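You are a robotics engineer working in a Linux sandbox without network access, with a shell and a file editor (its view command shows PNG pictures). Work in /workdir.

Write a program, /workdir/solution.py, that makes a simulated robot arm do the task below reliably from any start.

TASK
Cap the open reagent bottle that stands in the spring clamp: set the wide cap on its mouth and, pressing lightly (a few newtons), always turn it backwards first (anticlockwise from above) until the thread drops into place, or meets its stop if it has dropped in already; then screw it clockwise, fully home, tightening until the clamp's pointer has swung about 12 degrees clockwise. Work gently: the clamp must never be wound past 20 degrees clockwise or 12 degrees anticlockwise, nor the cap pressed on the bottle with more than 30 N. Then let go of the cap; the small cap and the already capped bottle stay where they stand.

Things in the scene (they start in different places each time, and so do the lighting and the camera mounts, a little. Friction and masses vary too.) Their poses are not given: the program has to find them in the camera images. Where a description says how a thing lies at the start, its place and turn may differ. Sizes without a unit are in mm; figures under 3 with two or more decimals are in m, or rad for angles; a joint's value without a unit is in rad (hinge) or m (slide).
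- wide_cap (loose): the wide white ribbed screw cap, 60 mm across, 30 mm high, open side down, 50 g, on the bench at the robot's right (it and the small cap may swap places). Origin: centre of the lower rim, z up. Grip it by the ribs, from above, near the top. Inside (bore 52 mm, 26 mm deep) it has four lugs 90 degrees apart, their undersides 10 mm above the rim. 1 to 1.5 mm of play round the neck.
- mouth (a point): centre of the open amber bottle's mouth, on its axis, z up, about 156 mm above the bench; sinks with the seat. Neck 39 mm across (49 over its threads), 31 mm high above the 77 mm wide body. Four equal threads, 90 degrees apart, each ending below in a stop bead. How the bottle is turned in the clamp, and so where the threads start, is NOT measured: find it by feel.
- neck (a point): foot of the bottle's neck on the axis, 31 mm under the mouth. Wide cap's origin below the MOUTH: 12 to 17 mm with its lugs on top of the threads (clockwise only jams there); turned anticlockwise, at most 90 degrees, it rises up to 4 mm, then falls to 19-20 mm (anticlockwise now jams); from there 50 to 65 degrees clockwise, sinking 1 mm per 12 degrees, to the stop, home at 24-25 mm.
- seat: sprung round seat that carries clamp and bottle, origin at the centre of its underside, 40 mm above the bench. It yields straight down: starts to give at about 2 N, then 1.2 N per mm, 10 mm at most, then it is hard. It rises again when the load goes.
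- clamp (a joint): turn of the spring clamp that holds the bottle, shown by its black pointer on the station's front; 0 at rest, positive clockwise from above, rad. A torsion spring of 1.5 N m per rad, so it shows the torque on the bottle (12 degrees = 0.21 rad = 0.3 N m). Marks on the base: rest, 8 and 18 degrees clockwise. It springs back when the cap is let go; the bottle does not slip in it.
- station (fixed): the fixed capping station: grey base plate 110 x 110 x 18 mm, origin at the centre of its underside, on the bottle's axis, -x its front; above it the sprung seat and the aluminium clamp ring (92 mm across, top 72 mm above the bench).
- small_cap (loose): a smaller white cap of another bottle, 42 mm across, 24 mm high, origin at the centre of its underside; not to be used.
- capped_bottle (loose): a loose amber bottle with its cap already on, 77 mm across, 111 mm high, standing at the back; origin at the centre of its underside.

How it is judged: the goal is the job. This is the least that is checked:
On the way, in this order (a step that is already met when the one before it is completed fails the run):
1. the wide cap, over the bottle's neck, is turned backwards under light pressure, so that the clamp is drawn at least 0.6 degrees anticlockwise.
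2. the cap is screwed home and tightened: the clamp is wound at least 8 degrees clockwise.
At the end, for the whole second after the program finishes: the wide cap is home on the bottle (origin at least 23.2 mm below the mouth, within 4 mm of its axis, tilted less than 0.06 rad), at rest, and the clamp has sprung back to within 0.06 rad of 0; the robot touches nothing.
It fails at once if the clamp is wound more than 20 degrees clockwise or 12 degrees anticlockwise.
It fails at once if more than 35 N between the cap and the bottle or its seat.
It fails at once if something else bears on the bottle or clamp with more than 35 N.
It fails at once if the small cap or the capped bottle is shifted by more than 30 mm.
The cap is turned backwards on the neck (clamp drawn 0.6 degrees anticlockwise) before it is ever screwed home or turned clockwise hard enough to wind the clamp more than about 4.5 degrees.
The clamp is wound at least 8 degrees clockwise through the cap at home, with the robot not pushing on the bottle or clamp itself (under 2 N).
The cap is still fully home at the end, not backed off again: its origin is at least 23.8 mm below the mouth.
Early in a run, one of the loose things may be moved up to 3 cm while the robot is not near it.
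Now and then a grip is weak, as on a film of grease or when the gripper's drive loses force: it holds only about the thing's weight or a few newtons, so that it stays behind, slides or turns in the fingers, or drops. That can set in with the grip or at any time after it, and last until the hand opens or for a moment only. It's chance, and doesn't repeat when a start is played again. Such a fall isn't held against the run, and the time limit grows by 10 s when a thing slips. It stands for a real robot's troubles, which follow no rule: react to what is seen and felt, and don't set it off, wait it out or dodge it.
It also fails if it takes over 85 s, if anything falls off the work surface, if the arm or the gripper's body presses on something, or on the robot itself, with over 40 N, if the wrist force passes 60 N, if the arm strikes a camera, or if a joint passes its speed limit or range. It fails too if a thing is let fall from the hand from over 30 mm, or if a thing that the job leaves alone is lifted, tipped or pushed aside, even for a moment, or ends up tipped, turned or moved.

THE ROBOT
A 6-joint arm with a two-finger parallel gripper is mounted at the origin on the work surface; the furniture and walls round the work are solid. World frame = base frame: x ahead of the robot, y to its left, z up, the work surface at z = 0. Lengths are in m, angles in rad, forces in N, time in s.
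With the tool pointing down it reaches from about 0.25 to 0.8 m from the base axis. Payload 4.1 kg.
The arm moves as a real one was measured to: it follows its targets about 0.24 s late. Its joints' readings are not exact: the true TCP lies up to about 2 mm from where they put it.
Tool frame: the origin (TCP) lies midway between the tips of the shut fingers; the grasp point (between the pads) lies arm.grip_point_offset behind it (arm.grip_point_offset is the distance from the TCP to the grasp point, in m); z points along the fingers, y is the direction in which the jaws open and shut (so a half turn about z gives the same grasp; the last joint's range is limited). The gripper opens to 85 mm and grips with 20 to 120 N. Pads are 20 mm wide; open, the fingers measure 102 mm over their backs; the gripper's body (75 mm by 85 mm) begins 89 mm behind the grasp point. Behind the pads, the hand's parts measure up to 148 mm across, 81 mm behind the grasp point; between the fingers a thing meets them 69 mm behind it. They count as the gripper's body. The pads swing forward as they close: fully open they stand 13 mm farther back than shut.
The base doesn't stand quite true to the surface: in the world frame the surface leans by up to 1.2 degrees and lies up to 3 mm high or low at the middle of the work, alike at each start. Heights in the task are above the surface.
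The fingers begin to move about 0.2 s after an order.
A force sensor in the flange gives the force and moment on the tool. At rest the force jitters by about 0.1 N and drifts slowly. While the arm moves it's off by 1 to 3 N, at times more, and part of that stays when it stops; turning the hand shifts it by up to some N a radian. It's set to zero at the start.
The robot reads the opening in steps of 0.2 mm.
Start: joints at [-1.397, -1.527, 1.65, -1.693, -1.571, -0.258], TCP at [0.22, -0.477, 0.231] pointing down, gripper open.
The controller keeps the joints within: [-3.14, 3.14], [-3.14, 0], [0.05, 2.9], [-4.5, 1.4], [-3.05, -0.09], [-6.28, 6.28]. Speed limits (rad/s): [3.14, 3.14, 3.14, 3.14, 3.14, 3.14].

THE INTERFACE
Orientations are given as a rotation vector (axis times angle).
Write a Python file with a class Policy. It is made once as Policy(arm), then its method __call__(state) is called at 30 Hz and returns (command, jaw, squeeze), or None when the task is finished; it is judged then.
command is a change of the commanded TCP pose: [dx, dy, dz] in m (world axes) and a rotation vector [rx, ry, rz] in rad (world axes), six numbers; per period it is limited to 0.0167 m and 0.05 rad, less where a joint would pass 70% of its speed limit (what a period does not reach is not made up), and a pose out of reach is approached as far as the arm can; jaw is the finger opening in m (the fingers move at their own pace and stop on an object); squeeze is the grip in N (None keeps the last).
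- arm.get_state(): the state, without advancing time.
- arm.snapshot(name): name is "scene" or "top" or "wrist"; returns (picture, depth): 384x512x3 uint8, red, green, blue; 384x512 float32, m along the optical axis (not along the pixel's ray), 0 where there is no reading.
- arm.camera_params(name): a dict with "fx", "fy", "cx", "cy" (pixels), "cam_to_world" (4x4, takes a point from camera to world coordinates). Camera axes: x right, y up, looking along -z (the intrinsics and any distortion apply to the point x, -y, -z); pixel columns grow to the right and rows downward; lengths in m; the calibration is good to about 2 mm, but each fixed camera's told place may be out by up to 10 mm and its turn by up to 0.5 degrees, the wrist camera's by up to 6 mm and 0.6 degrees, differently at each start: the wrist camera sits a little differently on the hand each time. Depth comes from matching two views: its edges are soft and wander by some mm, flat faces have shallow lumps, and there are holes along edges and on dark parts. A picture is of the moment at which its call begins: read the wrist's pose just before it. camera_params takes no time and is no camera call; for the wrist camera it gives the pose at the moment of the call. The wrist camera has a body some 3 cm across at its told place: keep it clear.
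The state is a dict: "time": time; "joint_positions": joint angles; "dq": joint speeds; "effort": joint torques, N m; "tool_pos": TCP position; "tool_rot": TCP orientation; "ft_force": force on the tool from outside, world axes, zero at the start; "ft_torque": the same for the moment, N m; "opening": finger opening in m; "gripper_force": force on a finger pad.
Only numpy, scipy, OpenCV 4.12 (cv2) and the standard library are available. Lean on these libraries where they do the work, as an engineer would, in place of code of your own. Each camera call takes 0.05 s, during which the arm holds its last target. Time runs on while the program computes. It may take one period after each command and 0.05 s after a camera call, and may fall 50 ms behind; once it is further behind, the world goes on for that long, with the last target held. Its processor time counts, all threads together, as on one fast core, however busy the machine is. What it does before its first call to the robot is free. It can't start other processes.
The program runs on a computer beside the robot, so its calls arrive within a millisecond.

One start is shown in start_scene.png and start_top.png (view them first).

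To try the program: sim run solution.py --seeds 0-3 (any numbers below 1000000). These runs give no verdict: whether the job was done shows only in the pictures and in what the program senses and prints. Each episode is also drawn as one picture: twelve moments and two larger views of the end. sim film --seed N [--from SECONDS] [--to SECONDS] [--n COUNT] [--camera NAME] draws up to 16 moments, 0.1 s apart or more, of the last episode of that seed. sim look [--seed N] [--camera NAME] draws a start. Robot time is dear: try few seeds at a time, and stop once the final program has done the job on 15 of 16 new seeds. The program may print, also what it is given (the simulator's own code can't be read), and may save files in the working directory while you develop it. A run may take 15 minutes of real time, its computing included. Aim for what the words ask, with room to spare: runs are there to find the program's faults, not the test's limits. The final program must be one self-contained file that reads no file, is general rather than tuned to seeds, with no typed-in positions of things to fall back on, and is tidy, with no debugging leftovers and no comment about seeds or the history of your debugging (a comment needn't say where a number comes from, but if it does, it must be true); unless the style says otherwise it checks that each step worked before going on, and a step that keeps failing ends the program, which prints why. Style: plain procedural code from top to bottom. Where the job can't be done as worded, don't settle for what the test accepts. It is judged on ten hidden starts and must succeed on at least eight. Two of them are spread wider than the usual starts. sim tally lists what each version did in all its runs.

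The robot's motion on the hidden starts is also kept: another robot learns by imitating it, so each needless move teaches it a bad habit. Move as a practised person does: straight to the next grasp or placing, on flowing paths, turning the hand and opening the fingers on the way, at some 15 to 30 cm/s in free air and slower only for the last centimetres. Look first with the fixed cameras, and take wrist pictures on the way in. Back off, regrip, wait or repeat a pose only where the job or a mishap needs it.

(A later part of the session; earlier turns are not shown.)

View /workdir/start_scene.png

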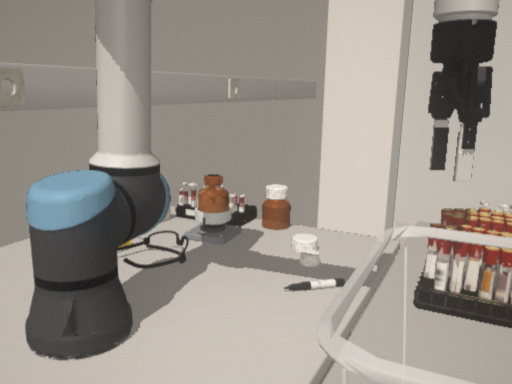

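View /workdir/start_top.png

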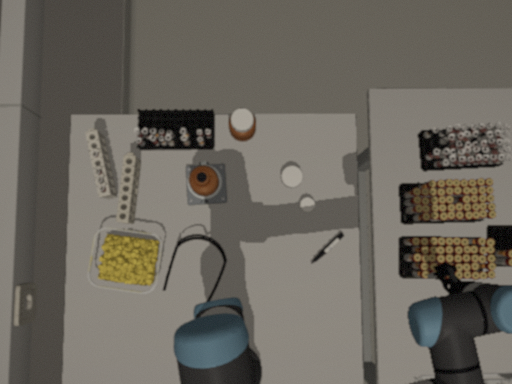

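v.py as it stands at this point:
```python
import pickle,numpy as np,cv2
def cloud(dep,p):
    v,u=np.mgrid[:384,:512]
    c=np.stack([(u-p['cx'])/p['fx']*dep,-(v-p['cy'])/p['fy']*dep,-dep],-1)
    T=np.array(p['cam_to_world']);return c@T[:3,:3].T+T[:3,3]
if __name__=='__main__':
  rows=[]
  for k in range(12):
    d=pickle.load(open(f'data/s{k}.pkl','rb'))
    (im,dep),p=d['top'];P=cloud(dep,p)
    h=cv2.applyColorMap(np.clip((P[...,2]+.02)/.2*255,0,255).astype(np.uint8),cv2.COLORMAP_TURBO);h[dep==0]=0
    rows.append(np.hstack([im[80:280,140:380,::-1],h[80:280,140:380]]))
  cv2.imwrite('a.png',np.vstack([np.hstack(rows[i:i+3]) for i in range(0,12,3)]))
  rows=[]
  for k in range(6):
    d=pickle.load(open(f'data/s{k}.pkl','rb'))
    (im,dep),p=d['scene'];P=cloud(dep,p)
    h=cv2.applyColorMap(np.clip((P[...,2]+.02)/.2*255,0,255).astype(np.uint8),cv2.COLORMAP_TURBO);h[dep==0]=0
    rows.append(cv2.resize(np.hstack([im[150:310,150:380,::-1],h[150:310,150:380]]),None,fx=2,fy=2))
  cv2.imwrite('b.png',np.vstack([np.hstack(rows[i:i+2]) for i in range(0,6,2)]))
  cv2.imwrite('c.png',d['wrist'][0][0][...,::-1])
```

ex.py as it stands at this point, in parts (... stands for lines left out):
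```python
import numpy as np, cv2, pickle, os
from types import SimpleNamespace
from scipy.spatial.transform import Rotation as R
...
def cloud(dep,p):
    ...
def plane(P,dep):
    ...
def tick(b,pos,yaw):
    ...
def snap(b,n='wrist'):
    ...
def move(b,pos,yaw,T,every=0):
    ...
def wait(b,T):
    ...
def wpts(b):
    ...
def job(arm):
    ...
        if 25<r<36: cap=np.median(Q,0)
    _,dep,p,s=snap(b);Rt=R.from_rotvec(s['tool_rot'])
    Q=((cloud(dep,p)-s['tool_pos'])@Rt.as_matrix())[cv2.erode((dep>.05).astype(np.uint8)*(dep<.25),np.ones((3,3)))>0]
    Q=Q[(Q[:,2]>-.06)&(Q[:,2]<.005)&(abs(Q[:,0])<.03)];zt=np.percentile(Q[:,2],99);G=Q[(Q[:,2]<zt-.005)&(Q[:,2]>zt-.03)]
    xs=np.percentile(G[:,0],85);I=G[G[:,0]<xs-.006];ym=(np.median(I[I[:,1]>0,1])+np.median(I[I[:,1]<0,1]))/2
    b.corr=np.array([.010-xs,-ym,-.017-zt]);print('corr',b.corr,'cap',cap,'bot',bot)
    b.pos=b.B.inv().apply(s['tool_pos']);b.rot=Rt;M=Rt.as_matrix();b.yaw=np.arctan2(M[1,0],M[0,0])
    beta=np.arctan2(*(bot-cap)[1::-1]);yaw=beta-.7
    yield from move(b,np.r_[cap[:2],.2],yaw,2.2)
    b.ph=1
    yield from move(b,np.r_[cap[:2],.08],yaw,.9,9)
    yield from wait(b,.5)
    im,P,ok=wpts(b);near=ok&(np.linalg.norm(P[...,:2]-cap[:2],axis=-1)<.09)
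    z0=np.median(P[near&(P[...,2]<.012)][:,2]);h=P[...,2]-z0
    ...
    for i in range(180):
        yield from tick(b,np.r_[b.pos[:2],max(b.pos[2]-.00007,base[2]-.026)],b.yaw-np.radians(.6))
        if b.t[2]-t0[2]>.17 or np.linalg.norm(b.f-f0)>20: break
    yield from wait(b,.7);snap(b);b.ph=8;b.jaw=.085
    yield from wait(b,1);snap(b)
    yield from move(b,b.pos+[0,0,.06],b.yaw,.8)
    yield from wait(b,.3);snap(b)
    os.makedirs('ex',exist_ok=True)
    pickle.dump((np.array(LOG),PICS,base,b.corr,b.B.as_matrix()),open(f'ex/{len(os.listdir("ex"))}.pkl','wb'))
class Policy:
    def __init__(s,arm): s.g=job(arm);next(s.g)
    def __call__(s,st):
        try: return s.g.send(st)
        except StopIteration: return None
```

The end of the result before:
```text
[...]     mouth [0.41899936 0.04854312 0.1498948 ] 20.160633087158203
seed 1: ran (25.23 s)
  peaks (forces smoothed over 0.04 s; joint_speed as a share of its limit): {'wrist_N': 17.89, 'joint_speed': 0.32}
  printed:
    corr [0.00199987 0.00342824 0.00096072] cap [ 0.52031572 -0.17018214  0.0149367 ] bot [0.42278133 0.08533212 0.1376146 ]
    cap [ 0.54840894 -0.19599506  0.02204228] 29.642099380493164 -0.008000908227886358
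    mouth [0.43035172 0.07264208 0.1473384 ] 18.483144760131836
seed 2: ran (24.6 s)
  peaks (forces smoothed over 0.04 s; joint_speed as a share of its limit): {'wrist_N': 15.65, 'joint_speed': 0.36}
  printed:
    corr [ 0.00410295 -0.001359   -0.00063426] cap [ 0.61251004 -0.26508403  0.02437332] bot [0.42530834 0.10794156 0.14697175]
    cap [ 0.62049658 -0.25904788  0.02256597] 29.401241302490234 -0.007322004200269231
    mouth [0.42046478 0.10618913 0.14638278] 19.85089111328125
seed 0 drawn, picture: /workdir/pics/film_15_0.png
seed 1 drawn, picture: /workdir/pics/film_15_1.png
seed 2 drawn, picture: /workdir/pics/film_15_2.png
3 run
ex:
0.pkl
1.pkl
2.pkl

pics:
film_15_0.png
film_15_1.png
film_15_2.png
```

```bash
cd /workdir; cat > pl.py <<'E'
import numpy as np,cv2
def plot(t,series,W=900,H=150,marks=()):
    out=[]
    for name,ys in series:
        im=np.full((H,W,3),255,np.uint8);ys=np.atleast_2d(ys);lo,hi=np.nanmin(ys),np.nanmax(ys)+1e-9
        X=lambda v:45+(v-t[0])/(t[-1]-t[0])*(W-50)
        Y=lambda v:H-8-(v-lo)/(hi-lo)*(H-16)
        st=10**np.floor(np.log10((hi-lo)/2));st*=1 if (hi-lo)/st<7 else 2 if (hi-lo)/st<13 else 5
        for g in np.arange(np.ceil(lo/st),hi/st)*st:
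            cv2.line(im,(45,int(Y(g))),(W,int(Y(g))),(225,225,225));cv2.putText(im,f'{g:.3g}',(0,int(Y(g))+4),0,.38,(0,0,0))
        for g in np.arange(np.ceil(t[0]),t[-1]):
            cv2.line(im,(int(X(g)),0),(int(X(g)),H),(235,235,235));cv2.putText(im,f'{g:.0f}',(int(X(g)),H-1),0,.33,(90,90,90))
        for g in marks: cv2.line(im,(int(X(g)),0),(int(X(g)),H),(200,150,200))
        for y,c in zip(ys,[(0,0,220),(0,150,0),(220,0,0),(0,0,0)]):
            cv2.polylines(im,[np.c_[X(t),Y(y)].astype(np.int32)],False,c,1,cv2.LINE_AA)
        cv2.putText(im,name,(50,12),0,.45,(0,0,0));out.append(im)
    return np.vstack(out)
E
cat > v4.py <<'E'
from pl import *;import pickle
o=[]
for k in range(3):
    L,P,base,*_=pickle.load(open(f'ex/{k}.pkl','rb'));M=L[L[:,-1]>=4];M=M[M[:,-1]<9][20:-35];t=M[:,0]
    o.append(plot(t,[('depth',(base[2]-M[:,[3,7]].T)*1e3),('xy',(M[:,5:7]-base[:2]).T*1e3),('yaw',np.degrees(np.unwrap(M[:,[4,8]].T))),('f',M[:,9:12].T),('txy',M[:,12:14].T),('tz',M[:,14]),('open',M[:,15]*1e3)],W=660,H=170))
cv2.imwrite('a.png',np.hstack(o))
o=[]
for k in range(3):
    L,P,base,*_=pickle.load(open(f'ex/{k}.pkl','rb'));M=L[L[:,-1]<=4];t=M[:,0]
    o.append(plot(t,[('z',M[:,[3,7]].T),('f',M[:,9:12].T),('t',M[:,12:15].T),('open',M[:,15]*1e3),('gf',M[:,16])],W=660,H=170))
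cv2.imwrite('b.png',np.hstack(o))
L,P,*_=pickle.load(open(f'ex/0.pkl','rb'));I=[p[3][...,::-1] for p in P[3:]];I+=[I[0]*0]*(-len(I)%5)
cv2.imwrite('c.png',cv2.resize(np.vstack([np.hstack(I[i:i+5]) for i in range(0,len(I),5)]),None,fx=.75,fy=.75,interpolation=cv2.INTER_AREA))
E
python3 v4.py
```

View /workdir/a.png

View /workdir/b.png

View /workdir/c.png

View /workdir/pics/film_15_0.png

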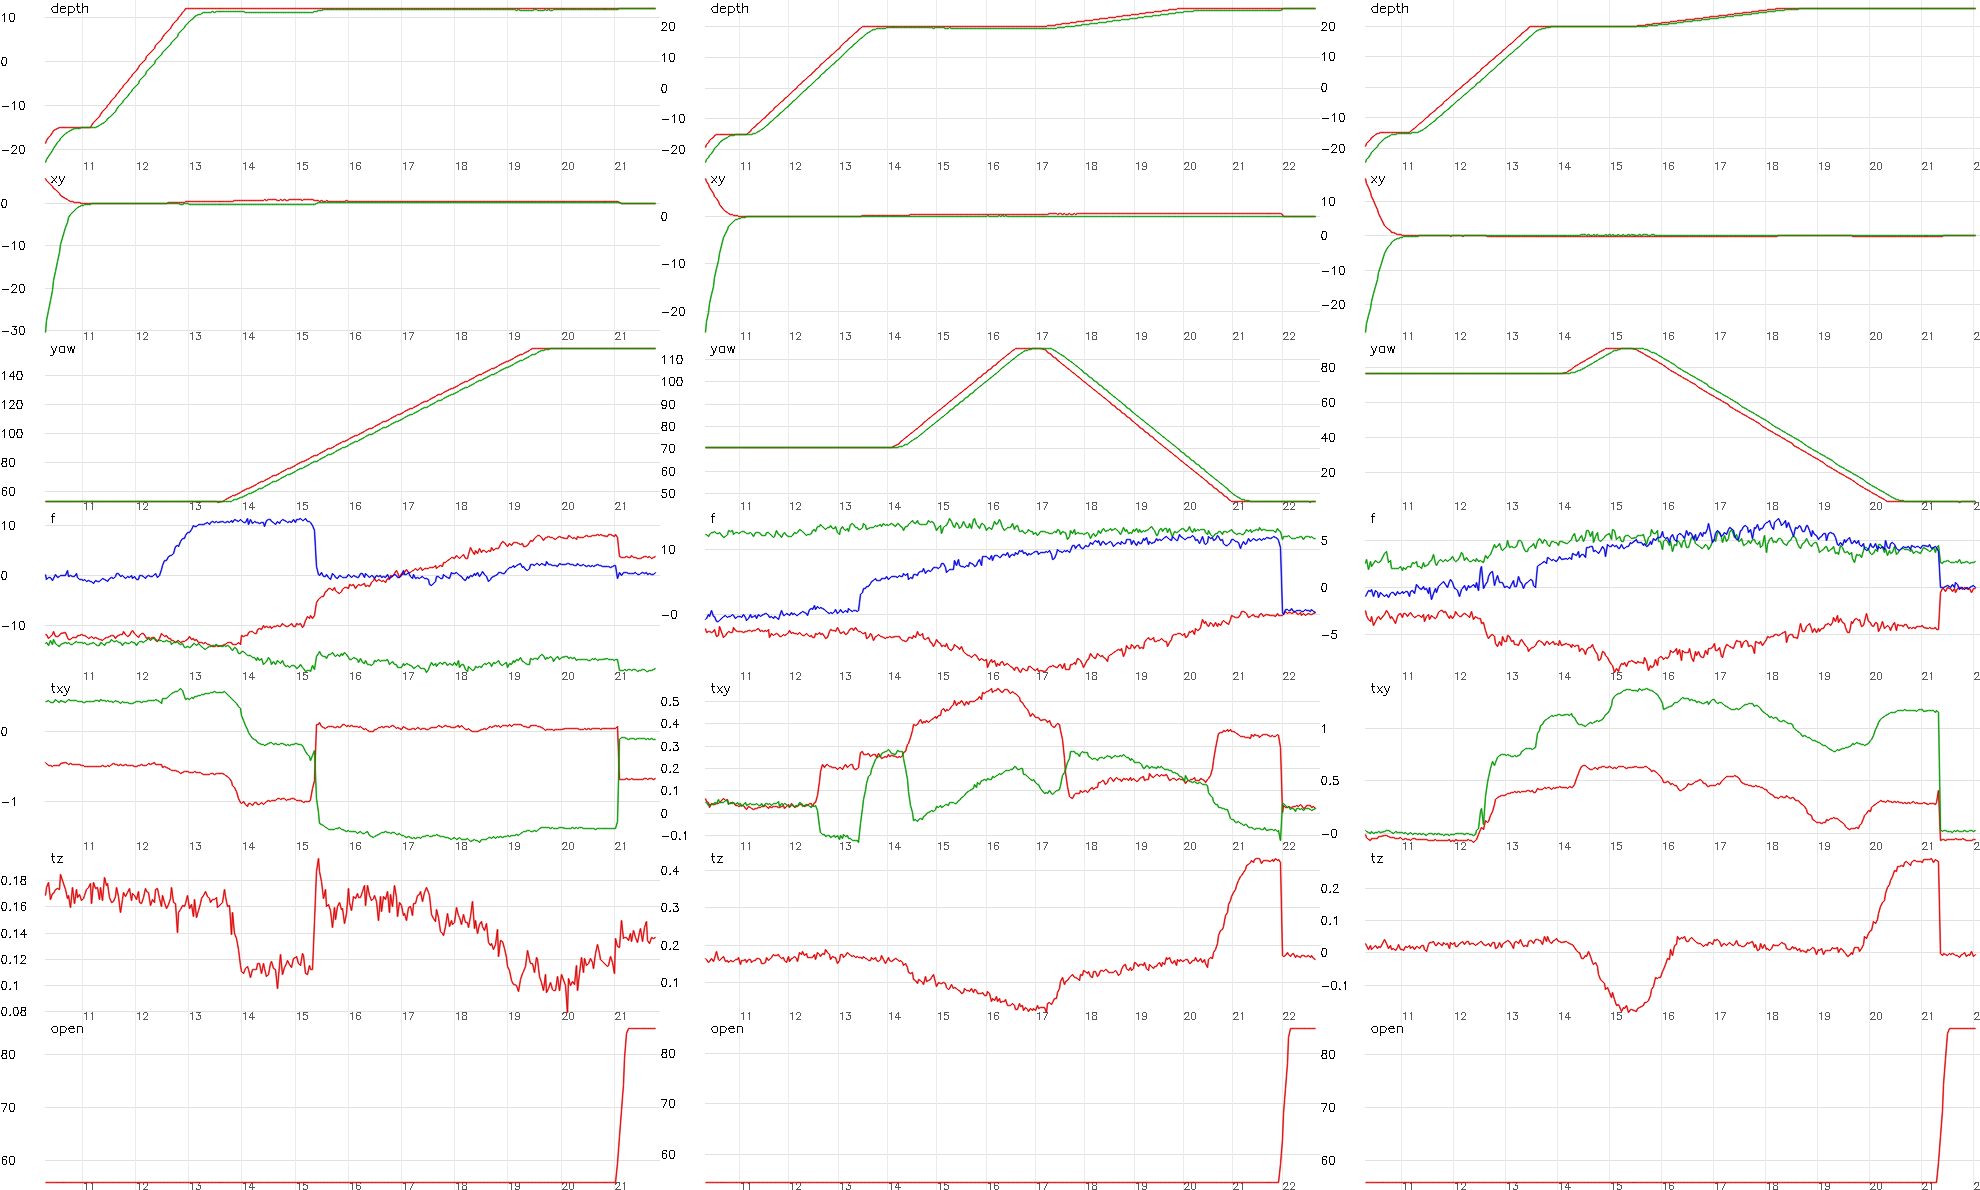

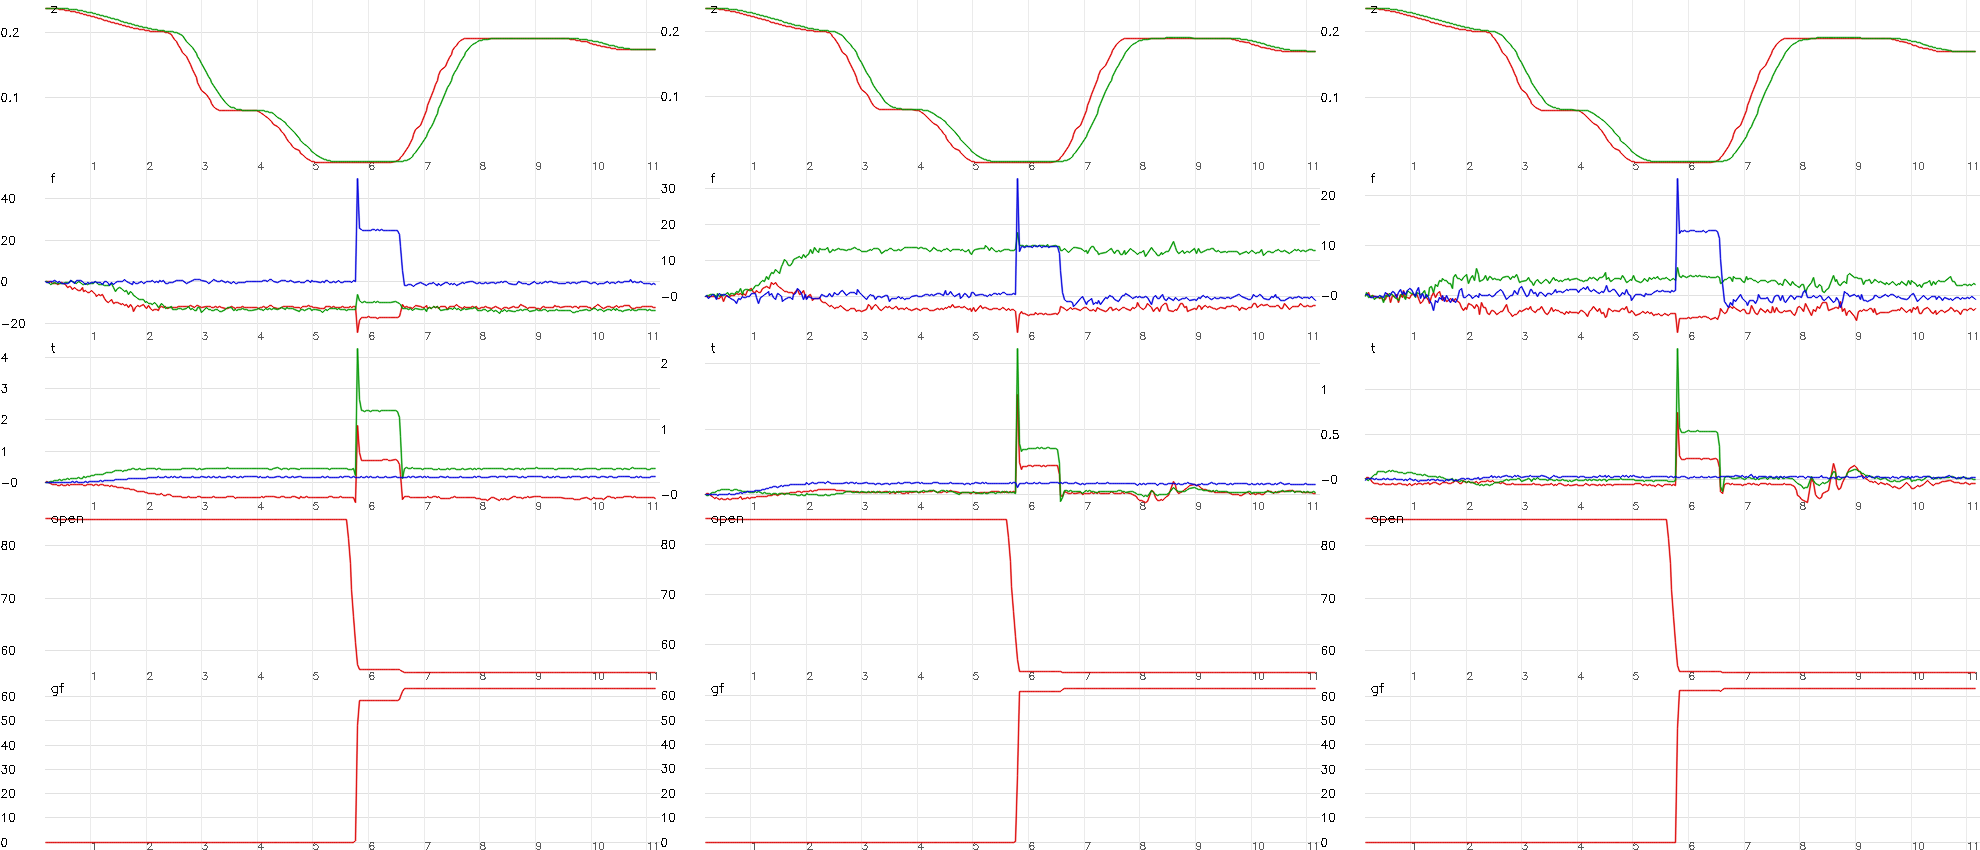

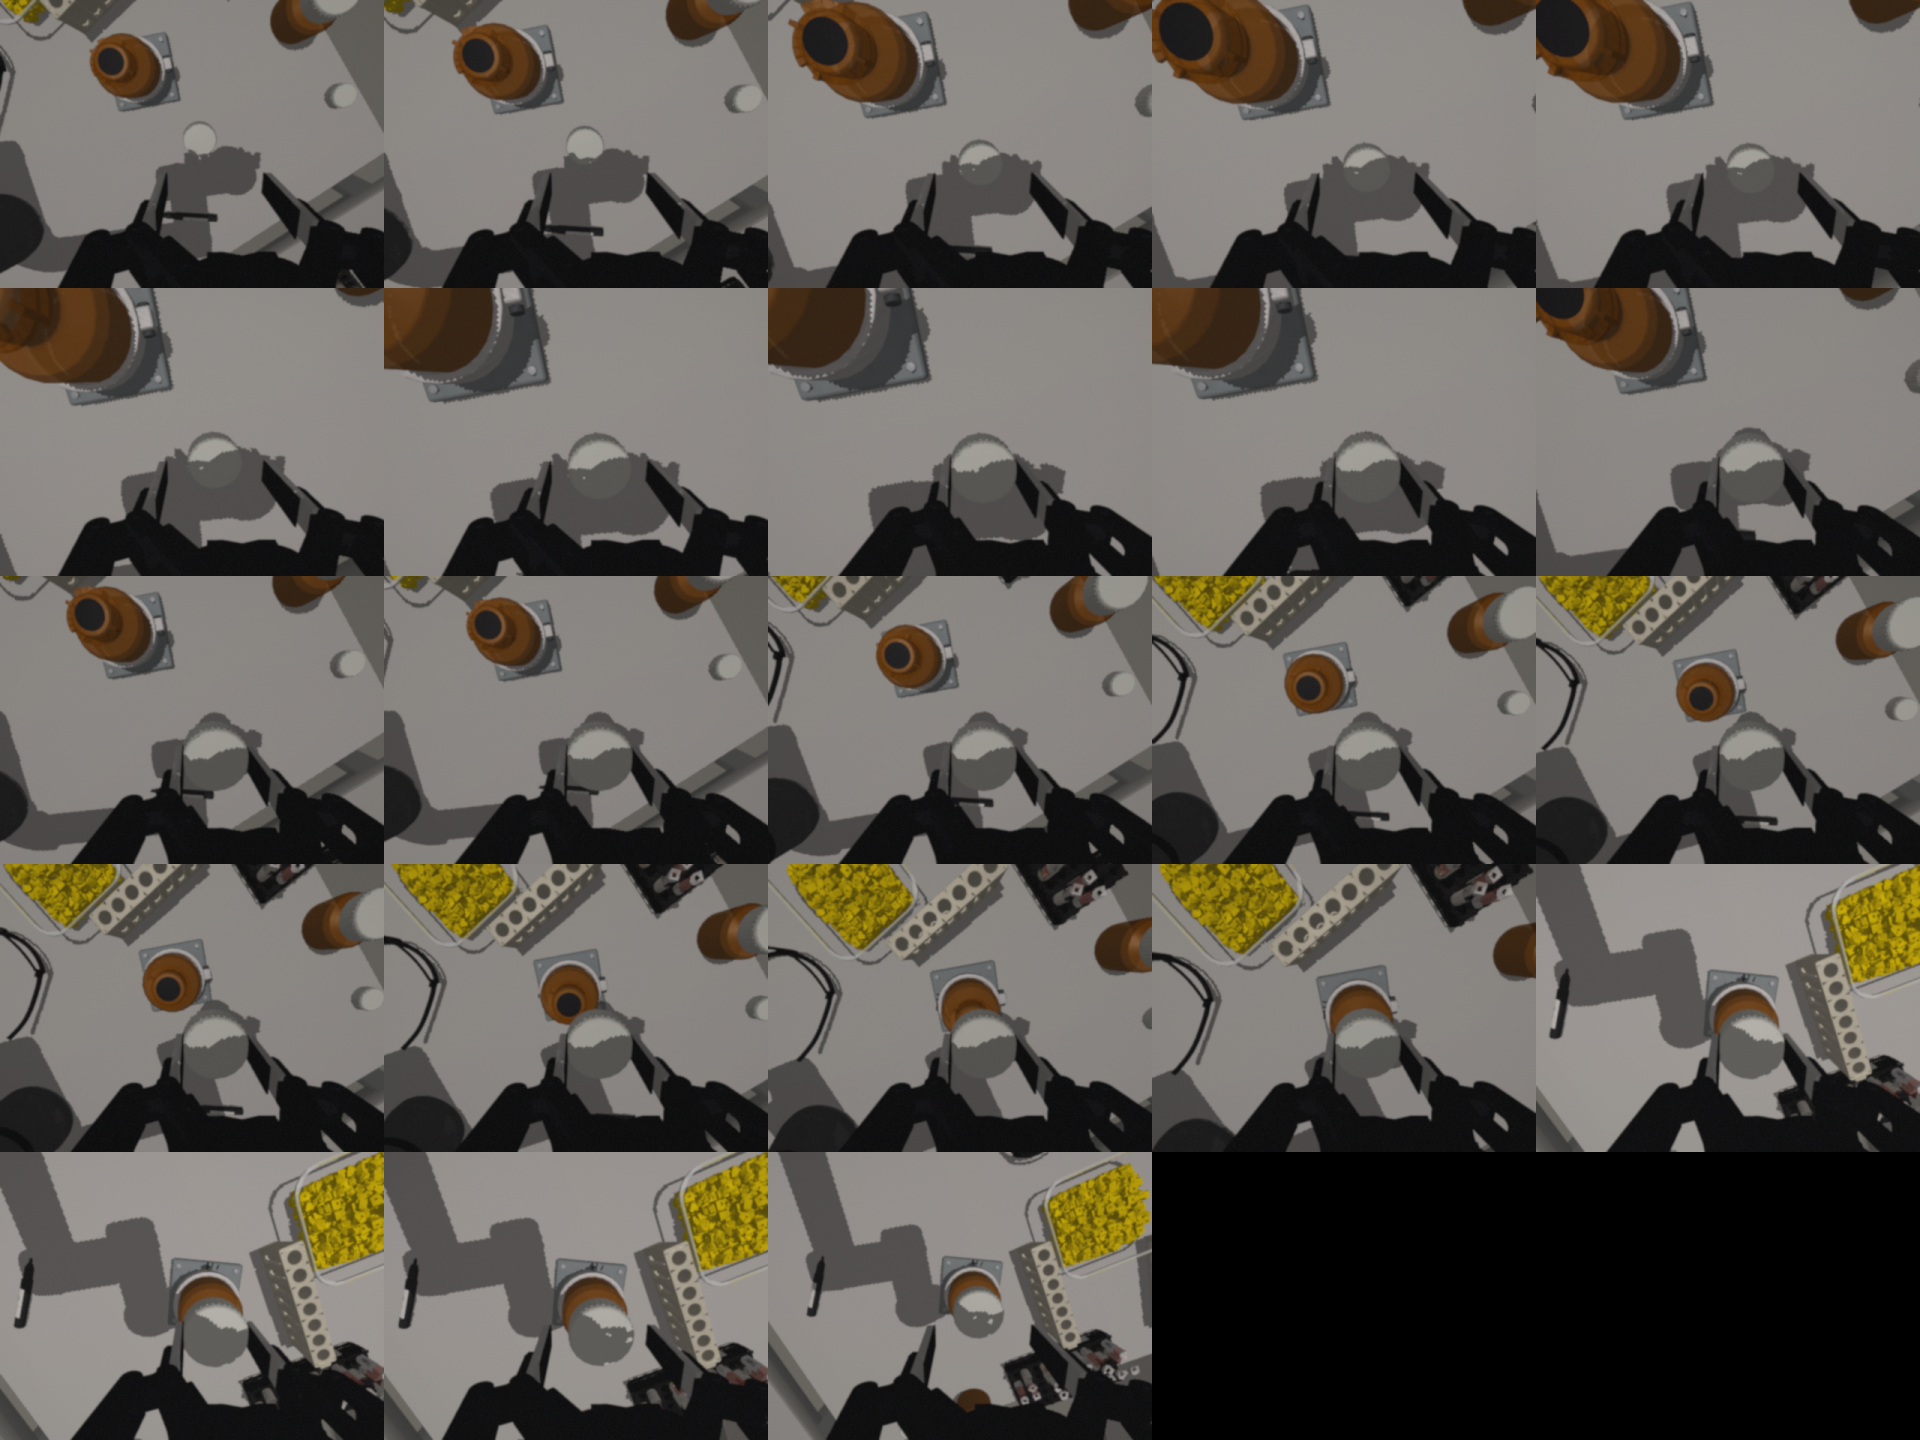

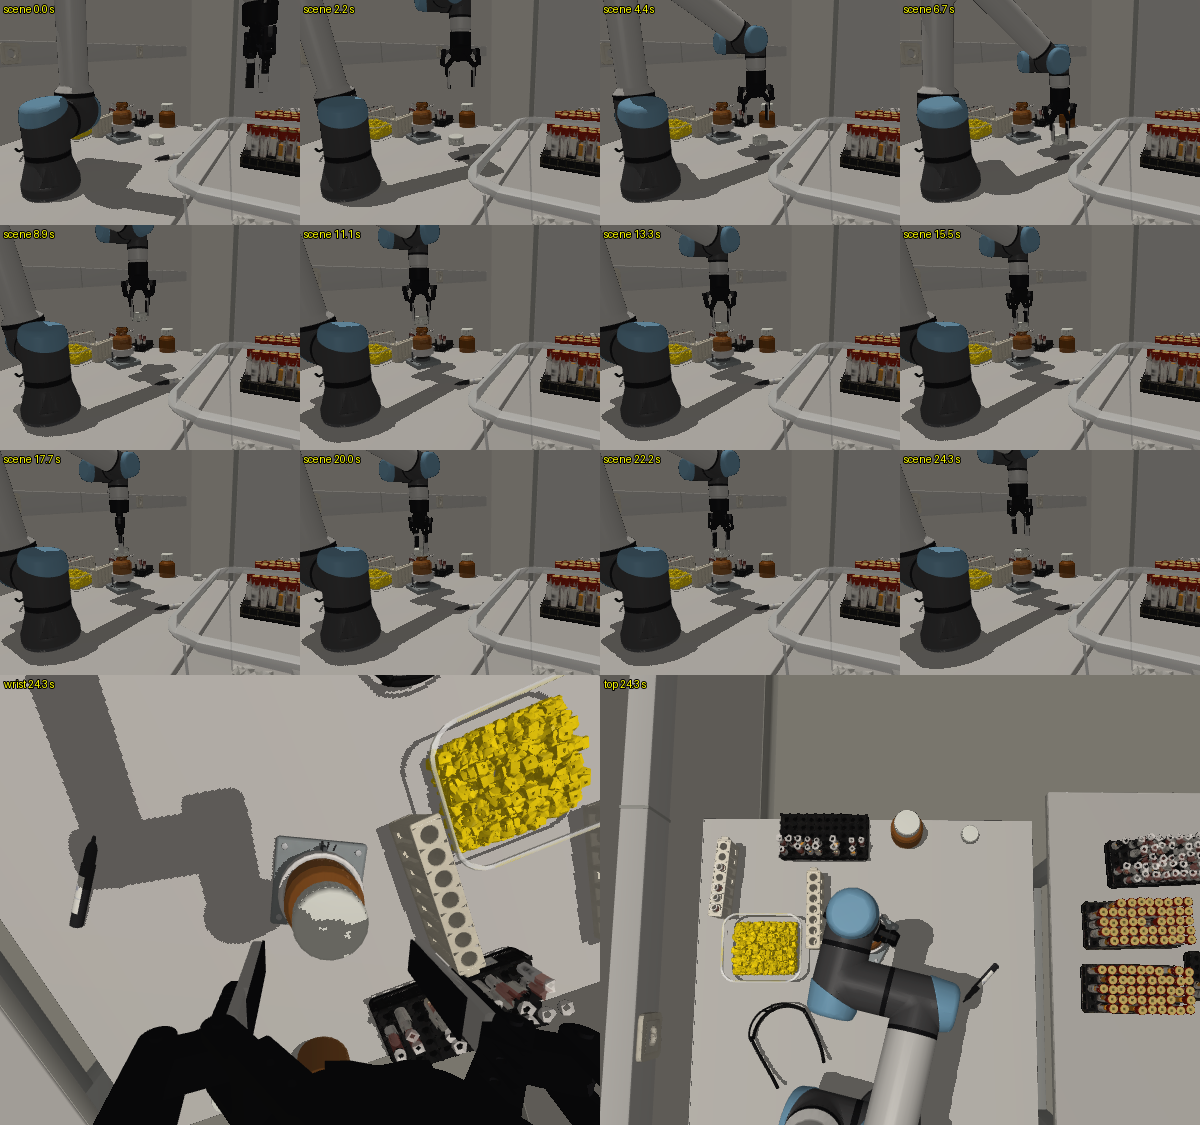

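```bash
cd /workdir; cat > v5.py <<'E'
from v import *
from scipy.spatial.transform import Rotation as R
from scipy.optimize import least_squares
np.set_printoptions(precision=1,suppress=True,linewidth=200)
def circ(xy):
    c=xy.mean(0);r=least_squares(lambda q:np.linalg.norm(xy-q[:2],axis=1)-q[2],[*c,20],loss='cauchy',f_scale=.5);return r.x
tiles=[]
for k in range(3):
    L,PI,base,corr,B=pickle.load(open(f'ex/{k}.pkl','rb'));print('base',base*1e3)
    for n,s,p,im,dep,ph in PI[3:]:
        Rt=R.from_rotvec(s['tool_rot']);T=np.array(p['cam_to_world']);T[:3,3]+=Rt.apply(corr);T[:3]=B.T@T[:3];T[:3,3]*=1000;p=dict(p,cam_to_world=T)
        P=cloud(dep*1000,p);tp=B.T@s['tool_pos']*1e3;M=B.T@Rt.as_matrix()
        d=np.linalg.norm(P[...,:2]-base[:2]*1e3,axis=-1);zm=base[2]*1e3-8
        txt=f"{ph} {tp}"
        m=(d<10)&(abs(P[...,2]-zm)<4)&(dep>0)
        if m.sum()>30 and ph<5:
            z=np.median(P[m][:,2]);D=cloud(np.ones_like(dep),p)-T[:3,3];X=T[:3,3]+D*((z-T[2,3])/D[...,2:])
            rb=im[...,0].astype(float)-im[...,2];dd=np.linalg.norm(X[...,:2]-base[:2]*1e3,axis=-1)
            th=(np.median(rb[dd<8])+np.median(rb[(dd>16)&(dd<19)]))/2
            cs=cv2.findContours(((rb<th)&(dd<22)).astype(np.uint8),0,1)[0];c=max(cs,key=len)[:,0]
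            txt+=f' mouth {circ(X[c[:,1],c[:,0],:2])-[*base[:2]*1e3,0]} z {z:.1f}'
        Q=(P-tp)@M;m=(np.linalg.norm(Q[...,:2],axis=-1)<22)&(dep>0)&(Q[...,2]>-40)&(Q[...,2]<0)
        if m.sum()>300:
            A=np.c_[Q[m][:,:2],np.ones(m.sum())];c=np.linalg.lstsq(A,Q[m][:,2],rcond=None)[0]
            h=Q[...,2]-c[2];rr=np.linalg.norm(Q[...,:2],axis=-1)
            w=(dep>0)&(rr<36)&(h>5)&(h<25)&(Q[...,0]>15)
            top=(dep>0)&(rr<36)&(abs(h)<1.5)&(im.max(-1)>50)
            cs=cv2.findContours(cv2.morphologyEx(top.astype(np.uint8),cv2.MORPH_CLOSE,np.ones((3,3))),0,1)[0];cc=max(cs,key=len)[:,0];cc=cc[dep[cc[:,1],cc[:,0]]>0]
            txt+=f' cap tilt {np.degrees(c[:2])} z {c[2]:.1f} wall {circ(Q[w][:,:2])} top {circ(Q[cc[:,1],cc[:,0],:2])}'
        print(txt)
    for i in (14+3,-1):
        n,s,p,im,dep,ph=PI[i];g=(255*(im/255.)**.7).astype(np.uint8)
        h=cv2.applyColorMap(np.clip((dep-.16)/.15*255,0,255).astype(np.uint8),cv2.COLORMAP_TURBO);h[dep==0]=0
        tiles.append(cv2.resize(np.hstack([g[100:300,190:350,::-1],h[100:300,190:350]]),None,fx=2,fy=2,interpolation=cv2.INTER_CUBIC))
cv2.imwrite('a.png',np.vstack([np.hstack(tiles[::2]),np.hstack(tiles[1::2])]))
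E
python3 v5.py
```

View /workdir/a.png

```text
base [419.   48.5 157.9]
1 [ 434.6 -100.   193.9] mouth [ 0.5  1.5 12.8] z 150.0
1 [435.8 -98.8 152.2] mouth [ 0.9  1.4 13. ] z 150.0
1 [435.7 -98.6 100.4] mouth [ 1.4  1.3 13.2] z 150.0
1 [435.3 -98.3  80.3] mouth [ 1.7  1.2 13.2] z 150.1
2 [435.2 -99.5  75.1] mouth [ 1.7  0.7 12.9] z 150.0
2 [ 434.3 -106.5   46.7]
2 [ 432.8 -114.4   13.3] cap tilt [0.4 0.4] z -10.6 wall [-1.8  1.3 29.2] top [-1.8  1.1 27.9]
2 [ 433.  -117.6    3. ] cap tilt [0.4 0.4] z -21.0 wall [-0.6 -0.1 30.2] top [ 0.4 -0.1 28. ]
3 [ 432.2 -117.1   16.6] cap tilt [0.3 0.3] z -20.7 wall [-0.1  0.1 29.8] top [ 0.7 -0.1 27.7]
3 [ 433.1 -117.7   90.3] mouth [ 1.1  0.4 12.4] z 150.2 cap tilt [0.3 0.2] z -20.7 wall [-0.7 -0.2 30.1] top [ 0.8 -0.2 27.8]
3 [ 432.9 -117.5  169. ] mouth [ 0.6  1.4 13. ] z 150.0 cap tilt [0.4 0.2] z -20.7 wall [ 0.  -0.2 29.6] top [ 0.7 -0.2 27.8]
3 [ 432.3 -111.   188.8] mouth [ 0.5  1.6 12.9] z 150.0 cap tilt [0.3 0.2] z -20.7 wall [ 0.2 -0.1 29.5] top [ 0.8 -0.1 27.8]
3 [432.3 -74.4 189.9] mouth [ 0.9  1.4 12.8] z 149.9 cap tilt [0.4 0.1] z -20.7 wall [ 0.1 -0.1 29.6] top [ 1.1 -0.2 27.7]
3 [432.  -31.6 190. ] mouth [ 1.4  1.2 12.8] z 149.9 cap tilt [0.4 0.3] z -20.7 wall [ 0.3 -0.3 29.3] top [ 0.8 -0.2 27.7]
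3 [431.7 -17.2 190. ] mouth [ 1.5  1.3 12.7] z 149.8 cap tilt [0.4 0.2] z -20.7 wall [-0.1 -0.1 29.7] top [ 0.7 -0.1 27.7]
4 [430.9 -12.9 188.9] mouth [ 1.6  1.2 12.8] z 149.9 cap tilt [0.3 0.3] z -20.7 wall [-0.4 -0.  29.9] top [ 0.8 -0.1 27.7]
4 [426.4  11.  182.7] mouth [ 0.1  0.  21.5] z 149.6 cap tilt [0.4 0.3] z -20.7 wall [-0.5 -0.3 30. ] top [ 0.9 -0.  27.7]
4 [420.9  38.9 175.4] cap tilt [0.4 0.2] z -20.7 wall [-0.2 -0.3 29.7] top [ 0.9 -0.1 27.7]
5 [419.5  48.3 146.7] cap tilt [-3.3  0.2] z -20.8 wall [ 0.5 -0.3 29.5] top [ 1.2 -0.2 27.6]
6 [419.5  48.7 146.2] cap tilt [1.3 0.1] z -20.7 wall [-0.1 -0.1 29.6] top [ 0.8 -0.1 27.7]
7 [419.5  48.7 146.2] cap tilt [1.3 0.1] z -20.7 wall [ 0.5 -0.1 29.1] top [ 0.6  0.  27.8]
8 [419.   48.5 145.8] cap tilt [0.3 0.7] z -16.3 wall [-1.9  2.2 29.6] top [-1.   1.9 27.7]
8 [419.1  48.5 204.3]
base [430.4  72.6 155.3]
1 [ 519.2 -171.6  193.9]
1 [ 520.7 -170.6  152.2]
1 [ 520.6 -170.4  100.4]
1 [ 520.3 -170.2   80.3]
2 [ 522.1 -171.8   75.1]
2 [ 532.5 -181.3   46.1]
2 [ 544.3 -192.3   11.8] cap tilt [0.5 0. ] z -10.3 wall [-2.2  6.2 29.6] top [-1.5  5.7 27.9]
2 [ 549.  -196.4    1.1] cap tilt [0.5 0.1] z -21.1 wall [-0.2  0.1 29.7] top [ 0.7 -0.  27.8]
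3 [ 548.3 -196.    14.8] cap tilt [0.6 0.2] z -21.0 wall [ 0.2  0.1 29.4] top [ 0.8 -0.1 27.8]
3 [ 549.1 -196.4   89.4] cap tilt [0.7 0.2] z -21.0 wall [ 0.1  0.1 29.4] top [ 0.8 -0.1 27.7]
3 [ 548.9 -196.3  168.8] cap tilt [0.6 0.1] z -21.0 wall [-0.2 -0.  29.7] top [ 1.  -0.2 27.7]
3 [ 542.3 -182.7  188.8] cap tilt [0.6 0.1] z -21.0 wall [ 0.  -0.1 29.5] top [ 0.9 -0.2 27.7]
3 [ 506.5 -103.2  190.5] mouth [-1.6 -0.5 12.9] z 146.6 cap tilt [0.5 0. ] z -21.0 wall [-0.   0.1 29.6] top [ 0.8 -0.1 27.7]
3 [463.4 -11.  190.4] mouth [-0.7 -0.3 12.7] z 146.6 cap tilt [0.5 0. ] z -21.0 wall [-0.4  0.1 29.9] top [ 1.  -0.1 27.7]
3 [448.   19.5 190. ] mouth [-0.2 -0.2 12.7] z 146.8 cap tilt [0.7 0. ] z -21.0 wall [ 0.1  0.2 29.4] top [ 0.8 -0.1 27.7]
4 [446.7  23.2 188.8] mouth [-0.2 -0.2 12.7] z 146.9 cap tilt [0.7 0. ] z -21.0 wall [-0.5 -0.  29.8] top [ 0.8 -0.1 27.7]
4 [440.4  42.4 181.6] mouth [ 1.4 -5.1 16.7] z 146.8 cap tilt [0.5 0.1] z -21.0 wall [-0.6  0.1 30. ] top [ 0.9 -0.  27.6]
4 [432.9  64.9 173.2] cap tilt [0.5 0.1] z -21.0 wall [ 0.3  0.1 29.3] top [ 1.1 -0.  27.7]
5 [430.6  72.7 135.7] cap tilt [0.5 0.1] z -21.1 wall [ 0.1  0.1 29.4] top [ 0.8 -0.1 27.7]
6 [430.9  72.7 136. ] cap tilt [0.4 0.1] z -21.1 wall [-0.2  0.  29.7] top [ 1.  -0.1 27.7]
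7 [431.   72.7 130.1] cap tilt [0.6 0.2] z -21.1 wall [ 0.   0.2 29.5] top [ 0.9 -0.  27.6]
8 [430.3  72.7 129.3] cap tilt [ 0.6 -0.2] z -30.1 wall [ 1.4  0.2 29.2] top [ 1.7  0.1 27.8]
8 [430.4  72.6 187.9]
base [420.5 106.2 154.4]
1 [ 611.  -266.1  194. ]
1 [ 612.8 -265.5  152.3]
1 [ 612.8 -265.3  100.4]
1 [ 612.5 -265.1   80.3]
2 [ 613.1 -264.8   75.2]
2 [ 616.1 -262.6   46.2]
2 [ 619.4 -260.    12.2] cap tilt [ 0.4 -0.3] z -10.3 wall [ 0.3  1.  30.4] top [ 2.2  0.8 27.6]
2 [ 621.1 -259.4    1.8] cap tilt [ 0.3 -0.2] z -20.6 wall [-0.5  0.2 30.2] top [ 0.8  0.2 27.9]
3 [ 620.4 -259.    15.3] cap tilt [ 0.4 -0.3] z -20.4 wall [-0.3  0.2 29.9] top [ 0.9  0.2 27.8]
3 [ 621.1 -259.5   89.7] cap tilt [ 0.5 -0.2] z -20.4 wall [-0.3  0.2 30. ] top [ 1.   0.2 27.7]
3 [ 621.  -259.4  168.9] cap tilt [ 0.5 -0.3] z -20.5 wall [ 0.   0.3 29.6] top [ 1.   0.2 27.7]
3 [ 610.6 -240.4  188.8] cap tilt [ 0.5 -0.2] z -20.4 wall [ 0.3  0.1 29.3] top [ 1.1  0.2 27.6]
3 [ 553.9 -130.4  191.3] cap tilt [ 0.4 -0.3] z -20.5 wall [-0.1  0.2 29.7] top [ 1.   0.2 27.8]
3 [483.5   0.8 191. ] mouth [-2.   1.3 12.6] z 146.2 cap tilt [ 0.3 -0.3] z -20.5 wall [-0.3  0.1 29.9] top [ 0.9  0.1 27.7]
3 [457.1  44.8 190. ] mouth [-1.3  0.4 12.8] z 146.3 cap tilt [ 0.5 -0.3] z -20.5 wall [-0.   0.1 29.8] top [ 1.   0.3 27.7]
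4 [454.5  49.1 188.7] mouth [-1.4  0.6 12.7] z 146.4 cap tilt [ 0.6 -0.3] z -20.5 wall [ 0.1  0.1 29.6] top [ 0.9  0.2 27.7]
4 [441.4  71.4 181.2] mouth [-1.5  0.9 12.7] z 146.3 cap tilt [ 0.5 -0.3] z -20.5 wall [ 0.3  0.2 29.4] top [ 1.1  0.3 27.7]
4 [425.8  97.3 172.4] cap tilt [ 0.4 -0.2] z -20.5 wall [ 0.2  0.  29.5] top [ 1.1  0.2 27.6]
5 [420.3 106.4 134.5] cap tilt [ 0.6 -0.3] z -20.5 wall [-0.2  0.1 29.8] top [ 1.   0.  27.7]
6 [420.2 106.4 134.4] cap tilt [ 0.3 -0.2] z -20.5 wall [-0.6  0.1 30.3] top [ 1.1  0.1 27.7]
7 [420.3 106.4 128.4] cap tilt [ 0.8 -0.3] z -20.5 wall [-0.6  0.3 30.2] top [ 0.9  0.1 27.8]
8 [420.4 106.2 128.4] cap tilt [ 0.2 -0.8] z -22.9 wall [-1.8 -0.6 30.1] top [-0.5 -0.7 27.7]
8 [420.6 106.2 186.9]
```

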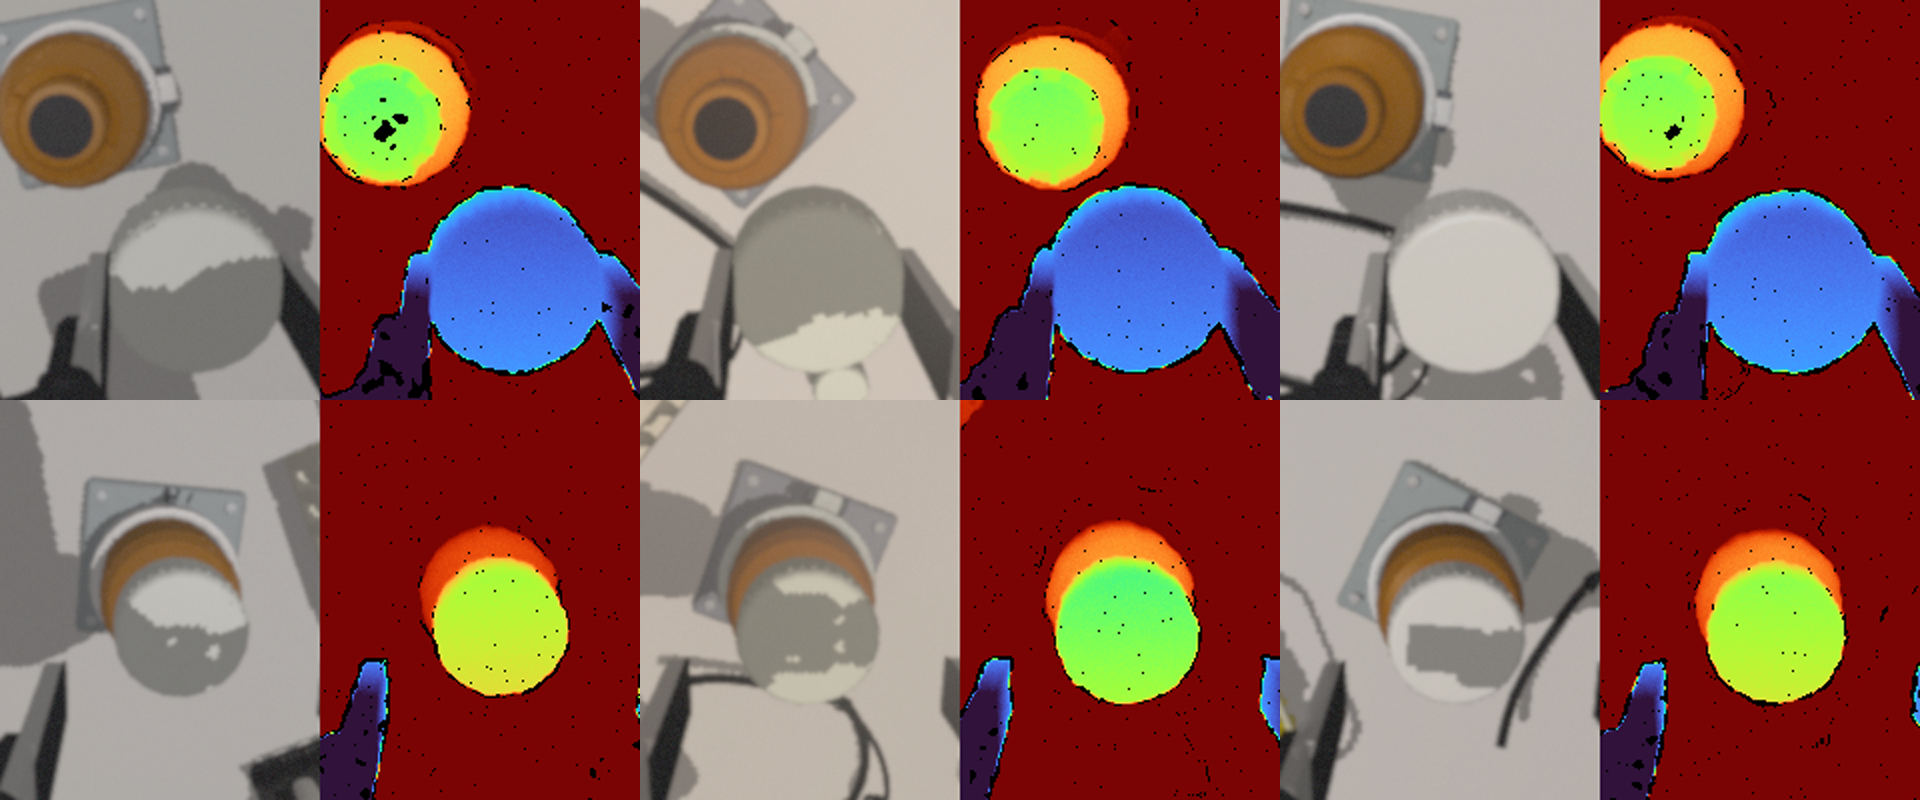

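```bash
cd /workdir; python3 - <<'E'
s=open('ex.py').read()
a=s.index("    beta=np.arctan2");b=s.index("    os.makedirs")
s=s[:a]+'''    yield from move(b,np.r_[bot[:2],.2],0,2.5)
    base=np.r_[bot[:2],bot[2]+.008];b.ph=1
    yield from move(b,np.r_[bot[:2],bot[2]+.025],0,.6)
    for y in (0,1.57,3.0):
        yield from move(b,b.pos,y,1.4 if y else .1)
        yield from wait(b,.5);snap(b)
'''+s[b:].replace("'ex'","'ex2'").replace('ex/','ex2/').replace('"ex"','"ex2"')
open('ex2.py','w').write(s)
E
sim run ex2.py --seeds 3-6 | grep -v drawn
cat > v6.py <<'E'
from v import *
from pl import *
from scipy.spatial.transform import Rotation as R
from scipy.optimize import least_squares
np.set_printoptions(precision=2,suppress=True,linewidth=200)
def circ(xy):
    c=xy.mean(0);r=least_squares(lambda q:np.linalg.norm(xy-q[:2],axis=1)-q[2],[*c,20],loss='cauchy',f_scale=.5);return r.x
o=[]
for k in range(4):
    L,PI,base,corr,B=pickle.load(open(f'ex2/{k}.pkl','rb'));A=[];y=[]
    for n,s,p,im,dep,ph in PI[3:]:
        Rt=R.from_rotvec(s['tool_rot']);T=np.array(p['cam_to_world']);T[:3,3]+=Rt.apply(corr);T[:3]=B.T@T[:3];T[:3,3]*=1000;p=dict(p,cam_to_world=T)
        P=cloud(dep*1000,p);tp=B.T@s['tool_pos']*1e3;M=B.T@Rt.as_matrix()
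        m=(np.linalg.norm(P[...,:2]-base[:2]*1e3,axis=-1)<45)&(dep>0)&(P[...,2]>135)&(P[...,2]<165)&(im[...,0]>1.4*im[...,2]);z=np.percentile(P[m][:,2],90)
        c0=P[m&(P[...,2]>z-1.5)].mean(0);z=np.median(P[(dep>0)&(np.linalg.norm(P-c0,axis=-1)<10)][:,2])
        D=cloud(np.ones_like(dep),p)-T[:3,3];X=T[:3,3]+D*((z-T[2,3])/D[...,2:])
        rb=im[...,0].astype(float)-im[...,2];dd=np.linalg.norm(X[...,:2]-c0[:2],axis=-1)
        th=(np.median(rb[dd<8])+np.median(rb[(dd>16)&(dd<19)]))/2
        cs=cv2.findContours(((rb<th)&(dd<19)).astype(np.uint8),0,1)[0];c=max(cs,key=cv2.contourArea)[:,0]
        q=circ(X[c[:,1],c[:,0],:2]);print(q,z,tp[2]);A.append(np.c_[np.eye(2),M[:2,:2]]);y.append(q[:2])
    x=np.linalg.lstsq(np.vstack(A),np.hstack(y),rcond=None);print('tool-frame error',x[0][2:],x[1])
    o.append(plot(L[:,0],[('yaw',L[:,8]),('f',L[:,9:12].T),('t',L[:,12:15].T)],W=480))
cv2.imwrite('a.png',np.hstack(o))
L=pickle.load(open('ex/2.pkl','rb'))[0];i=np.argmax(L[:,-1]==6);print(np.degrees(L[i-1:i+40,[4,8]]-L[i-1,4]).T)
E
python3 v6.py
```

View /workdir/a.png

```text
seed 3: ran (9.1 s)
  peaks (forces smoothed over 0.04 s; joint_speed as a share of its limit): {'wrist_N': 0.67, 'joint_speed': 0.43}
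  printed:
    corr [-0.00051989 -0.00065852  0.001487  ] cap [ 0.44796579 -0.11234081  0.01888144] bot [0.50072526 0.12623676 0.14166647]
seed 4: ran (9.1 s)
  peaks (forces smoothed over 0.04 s; joint_speed as a share of its limit): {'wrist_N': 0.66, 'joint_speed': 0.43}
  printed:
    corr [-0.00161919 -0.00058334 -0.00407727] cap [ 0.44180921 -0.14305825  0.01735202] bot [0.49912134 0.11298832 0.13865245]
seed 5: ran (9.1 s)
  peaks (forces smoothed over 0.04 s; joint_speed as a share of its limit): {'wrist_N': 0.58, 'joint_speed': 0.43}
  printed:
    corr [-0.00427481 -0.00197568 -0.00266194] cap [ 0.49205007 -0.08782565  0.01530894] bot [0.48576941 0.03662348 0.13771345]
seed 6: ran (9.1 s)
  peaks (forces smoothed over 0.04 s; joint_speed as a share of its limit): {'wrist_N': 0.55, 'joint_speed': 0.43}
  printed:
    corr [ 7.19825423e-06 -2.44227686e-03  3.75039530e-03] cap [ 0.51558352 -0.25220643  0.02813227] bot [0.440092   0.02409481 0.14646684]
4 run
[502.52 132.89  12.62] 149.41129107376182 166.7644306376553
[502.55 132.62  12.69] 149.19489947730398 166.6627883073395
[502.8  132.63  12.67] 149.26538387931294 166.68257117316122
tool-frame error [-0.15 -0.12] [0.]
[508.6  108.09  12.61] 150.33491300598888 163.77404494760637
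[508.72 108.15  12.65] 150.40441900256144 163.63982675220686
[508.59 108.11  12.62] 150.44107977568538 163.6722388768791
tool-frame error [0.02 0.03] [0.01]
[488.48  32.72  12.6 ] 148.56571287868644 162.83302105150682
[488.47  33.18  12.7 ] 148.567312701776 162.68857668192584
[488.1   33.18  12.63] 148.49797319443636 162.7053545383557
tool-frame error [0.22 0.21] [0.]
[445.7   24.36  12.7 ] 146.80942228977673 171.57101715317057
[445.71  24.    12.63] 146.8923441319791 171.4687697244162
[446.15  24.07  12.64] 146.81497585255718 171.47322431087028
tool-frame error [-0.23 -0.15] [0.]
[[ 0.    0.6   1.2   1.8   2.4   3.    3.6   4.2   4.8   5.4   6.    6.6   7.2   7.8   8.4   9.    9.6  10.2  10.8  11.4  12.   12.6  13.2  13.8  14.4  14.4  14.4  14.4  14.4  14.4  14.4  14.4
  14.4  14.4  14.4  14.4  14.4  14.4  14.4  14.4  13.8 ]
 [ 0.01  0.01  0.02  0.07  0.19  0.39  0.66  1.    1.39  1.82  2.29  2.79  3.31  3.85  4.4   4.97  5.54  6.12  6.7   7.29  7.88  8.47  9.06  9.66 10.26 10.85 11.45 11.99 12.47 12.87 13.19 13.46
  13.66 13.83 13.96 14.06 14.14 14.2  14.25 14.28 14.34]]
```

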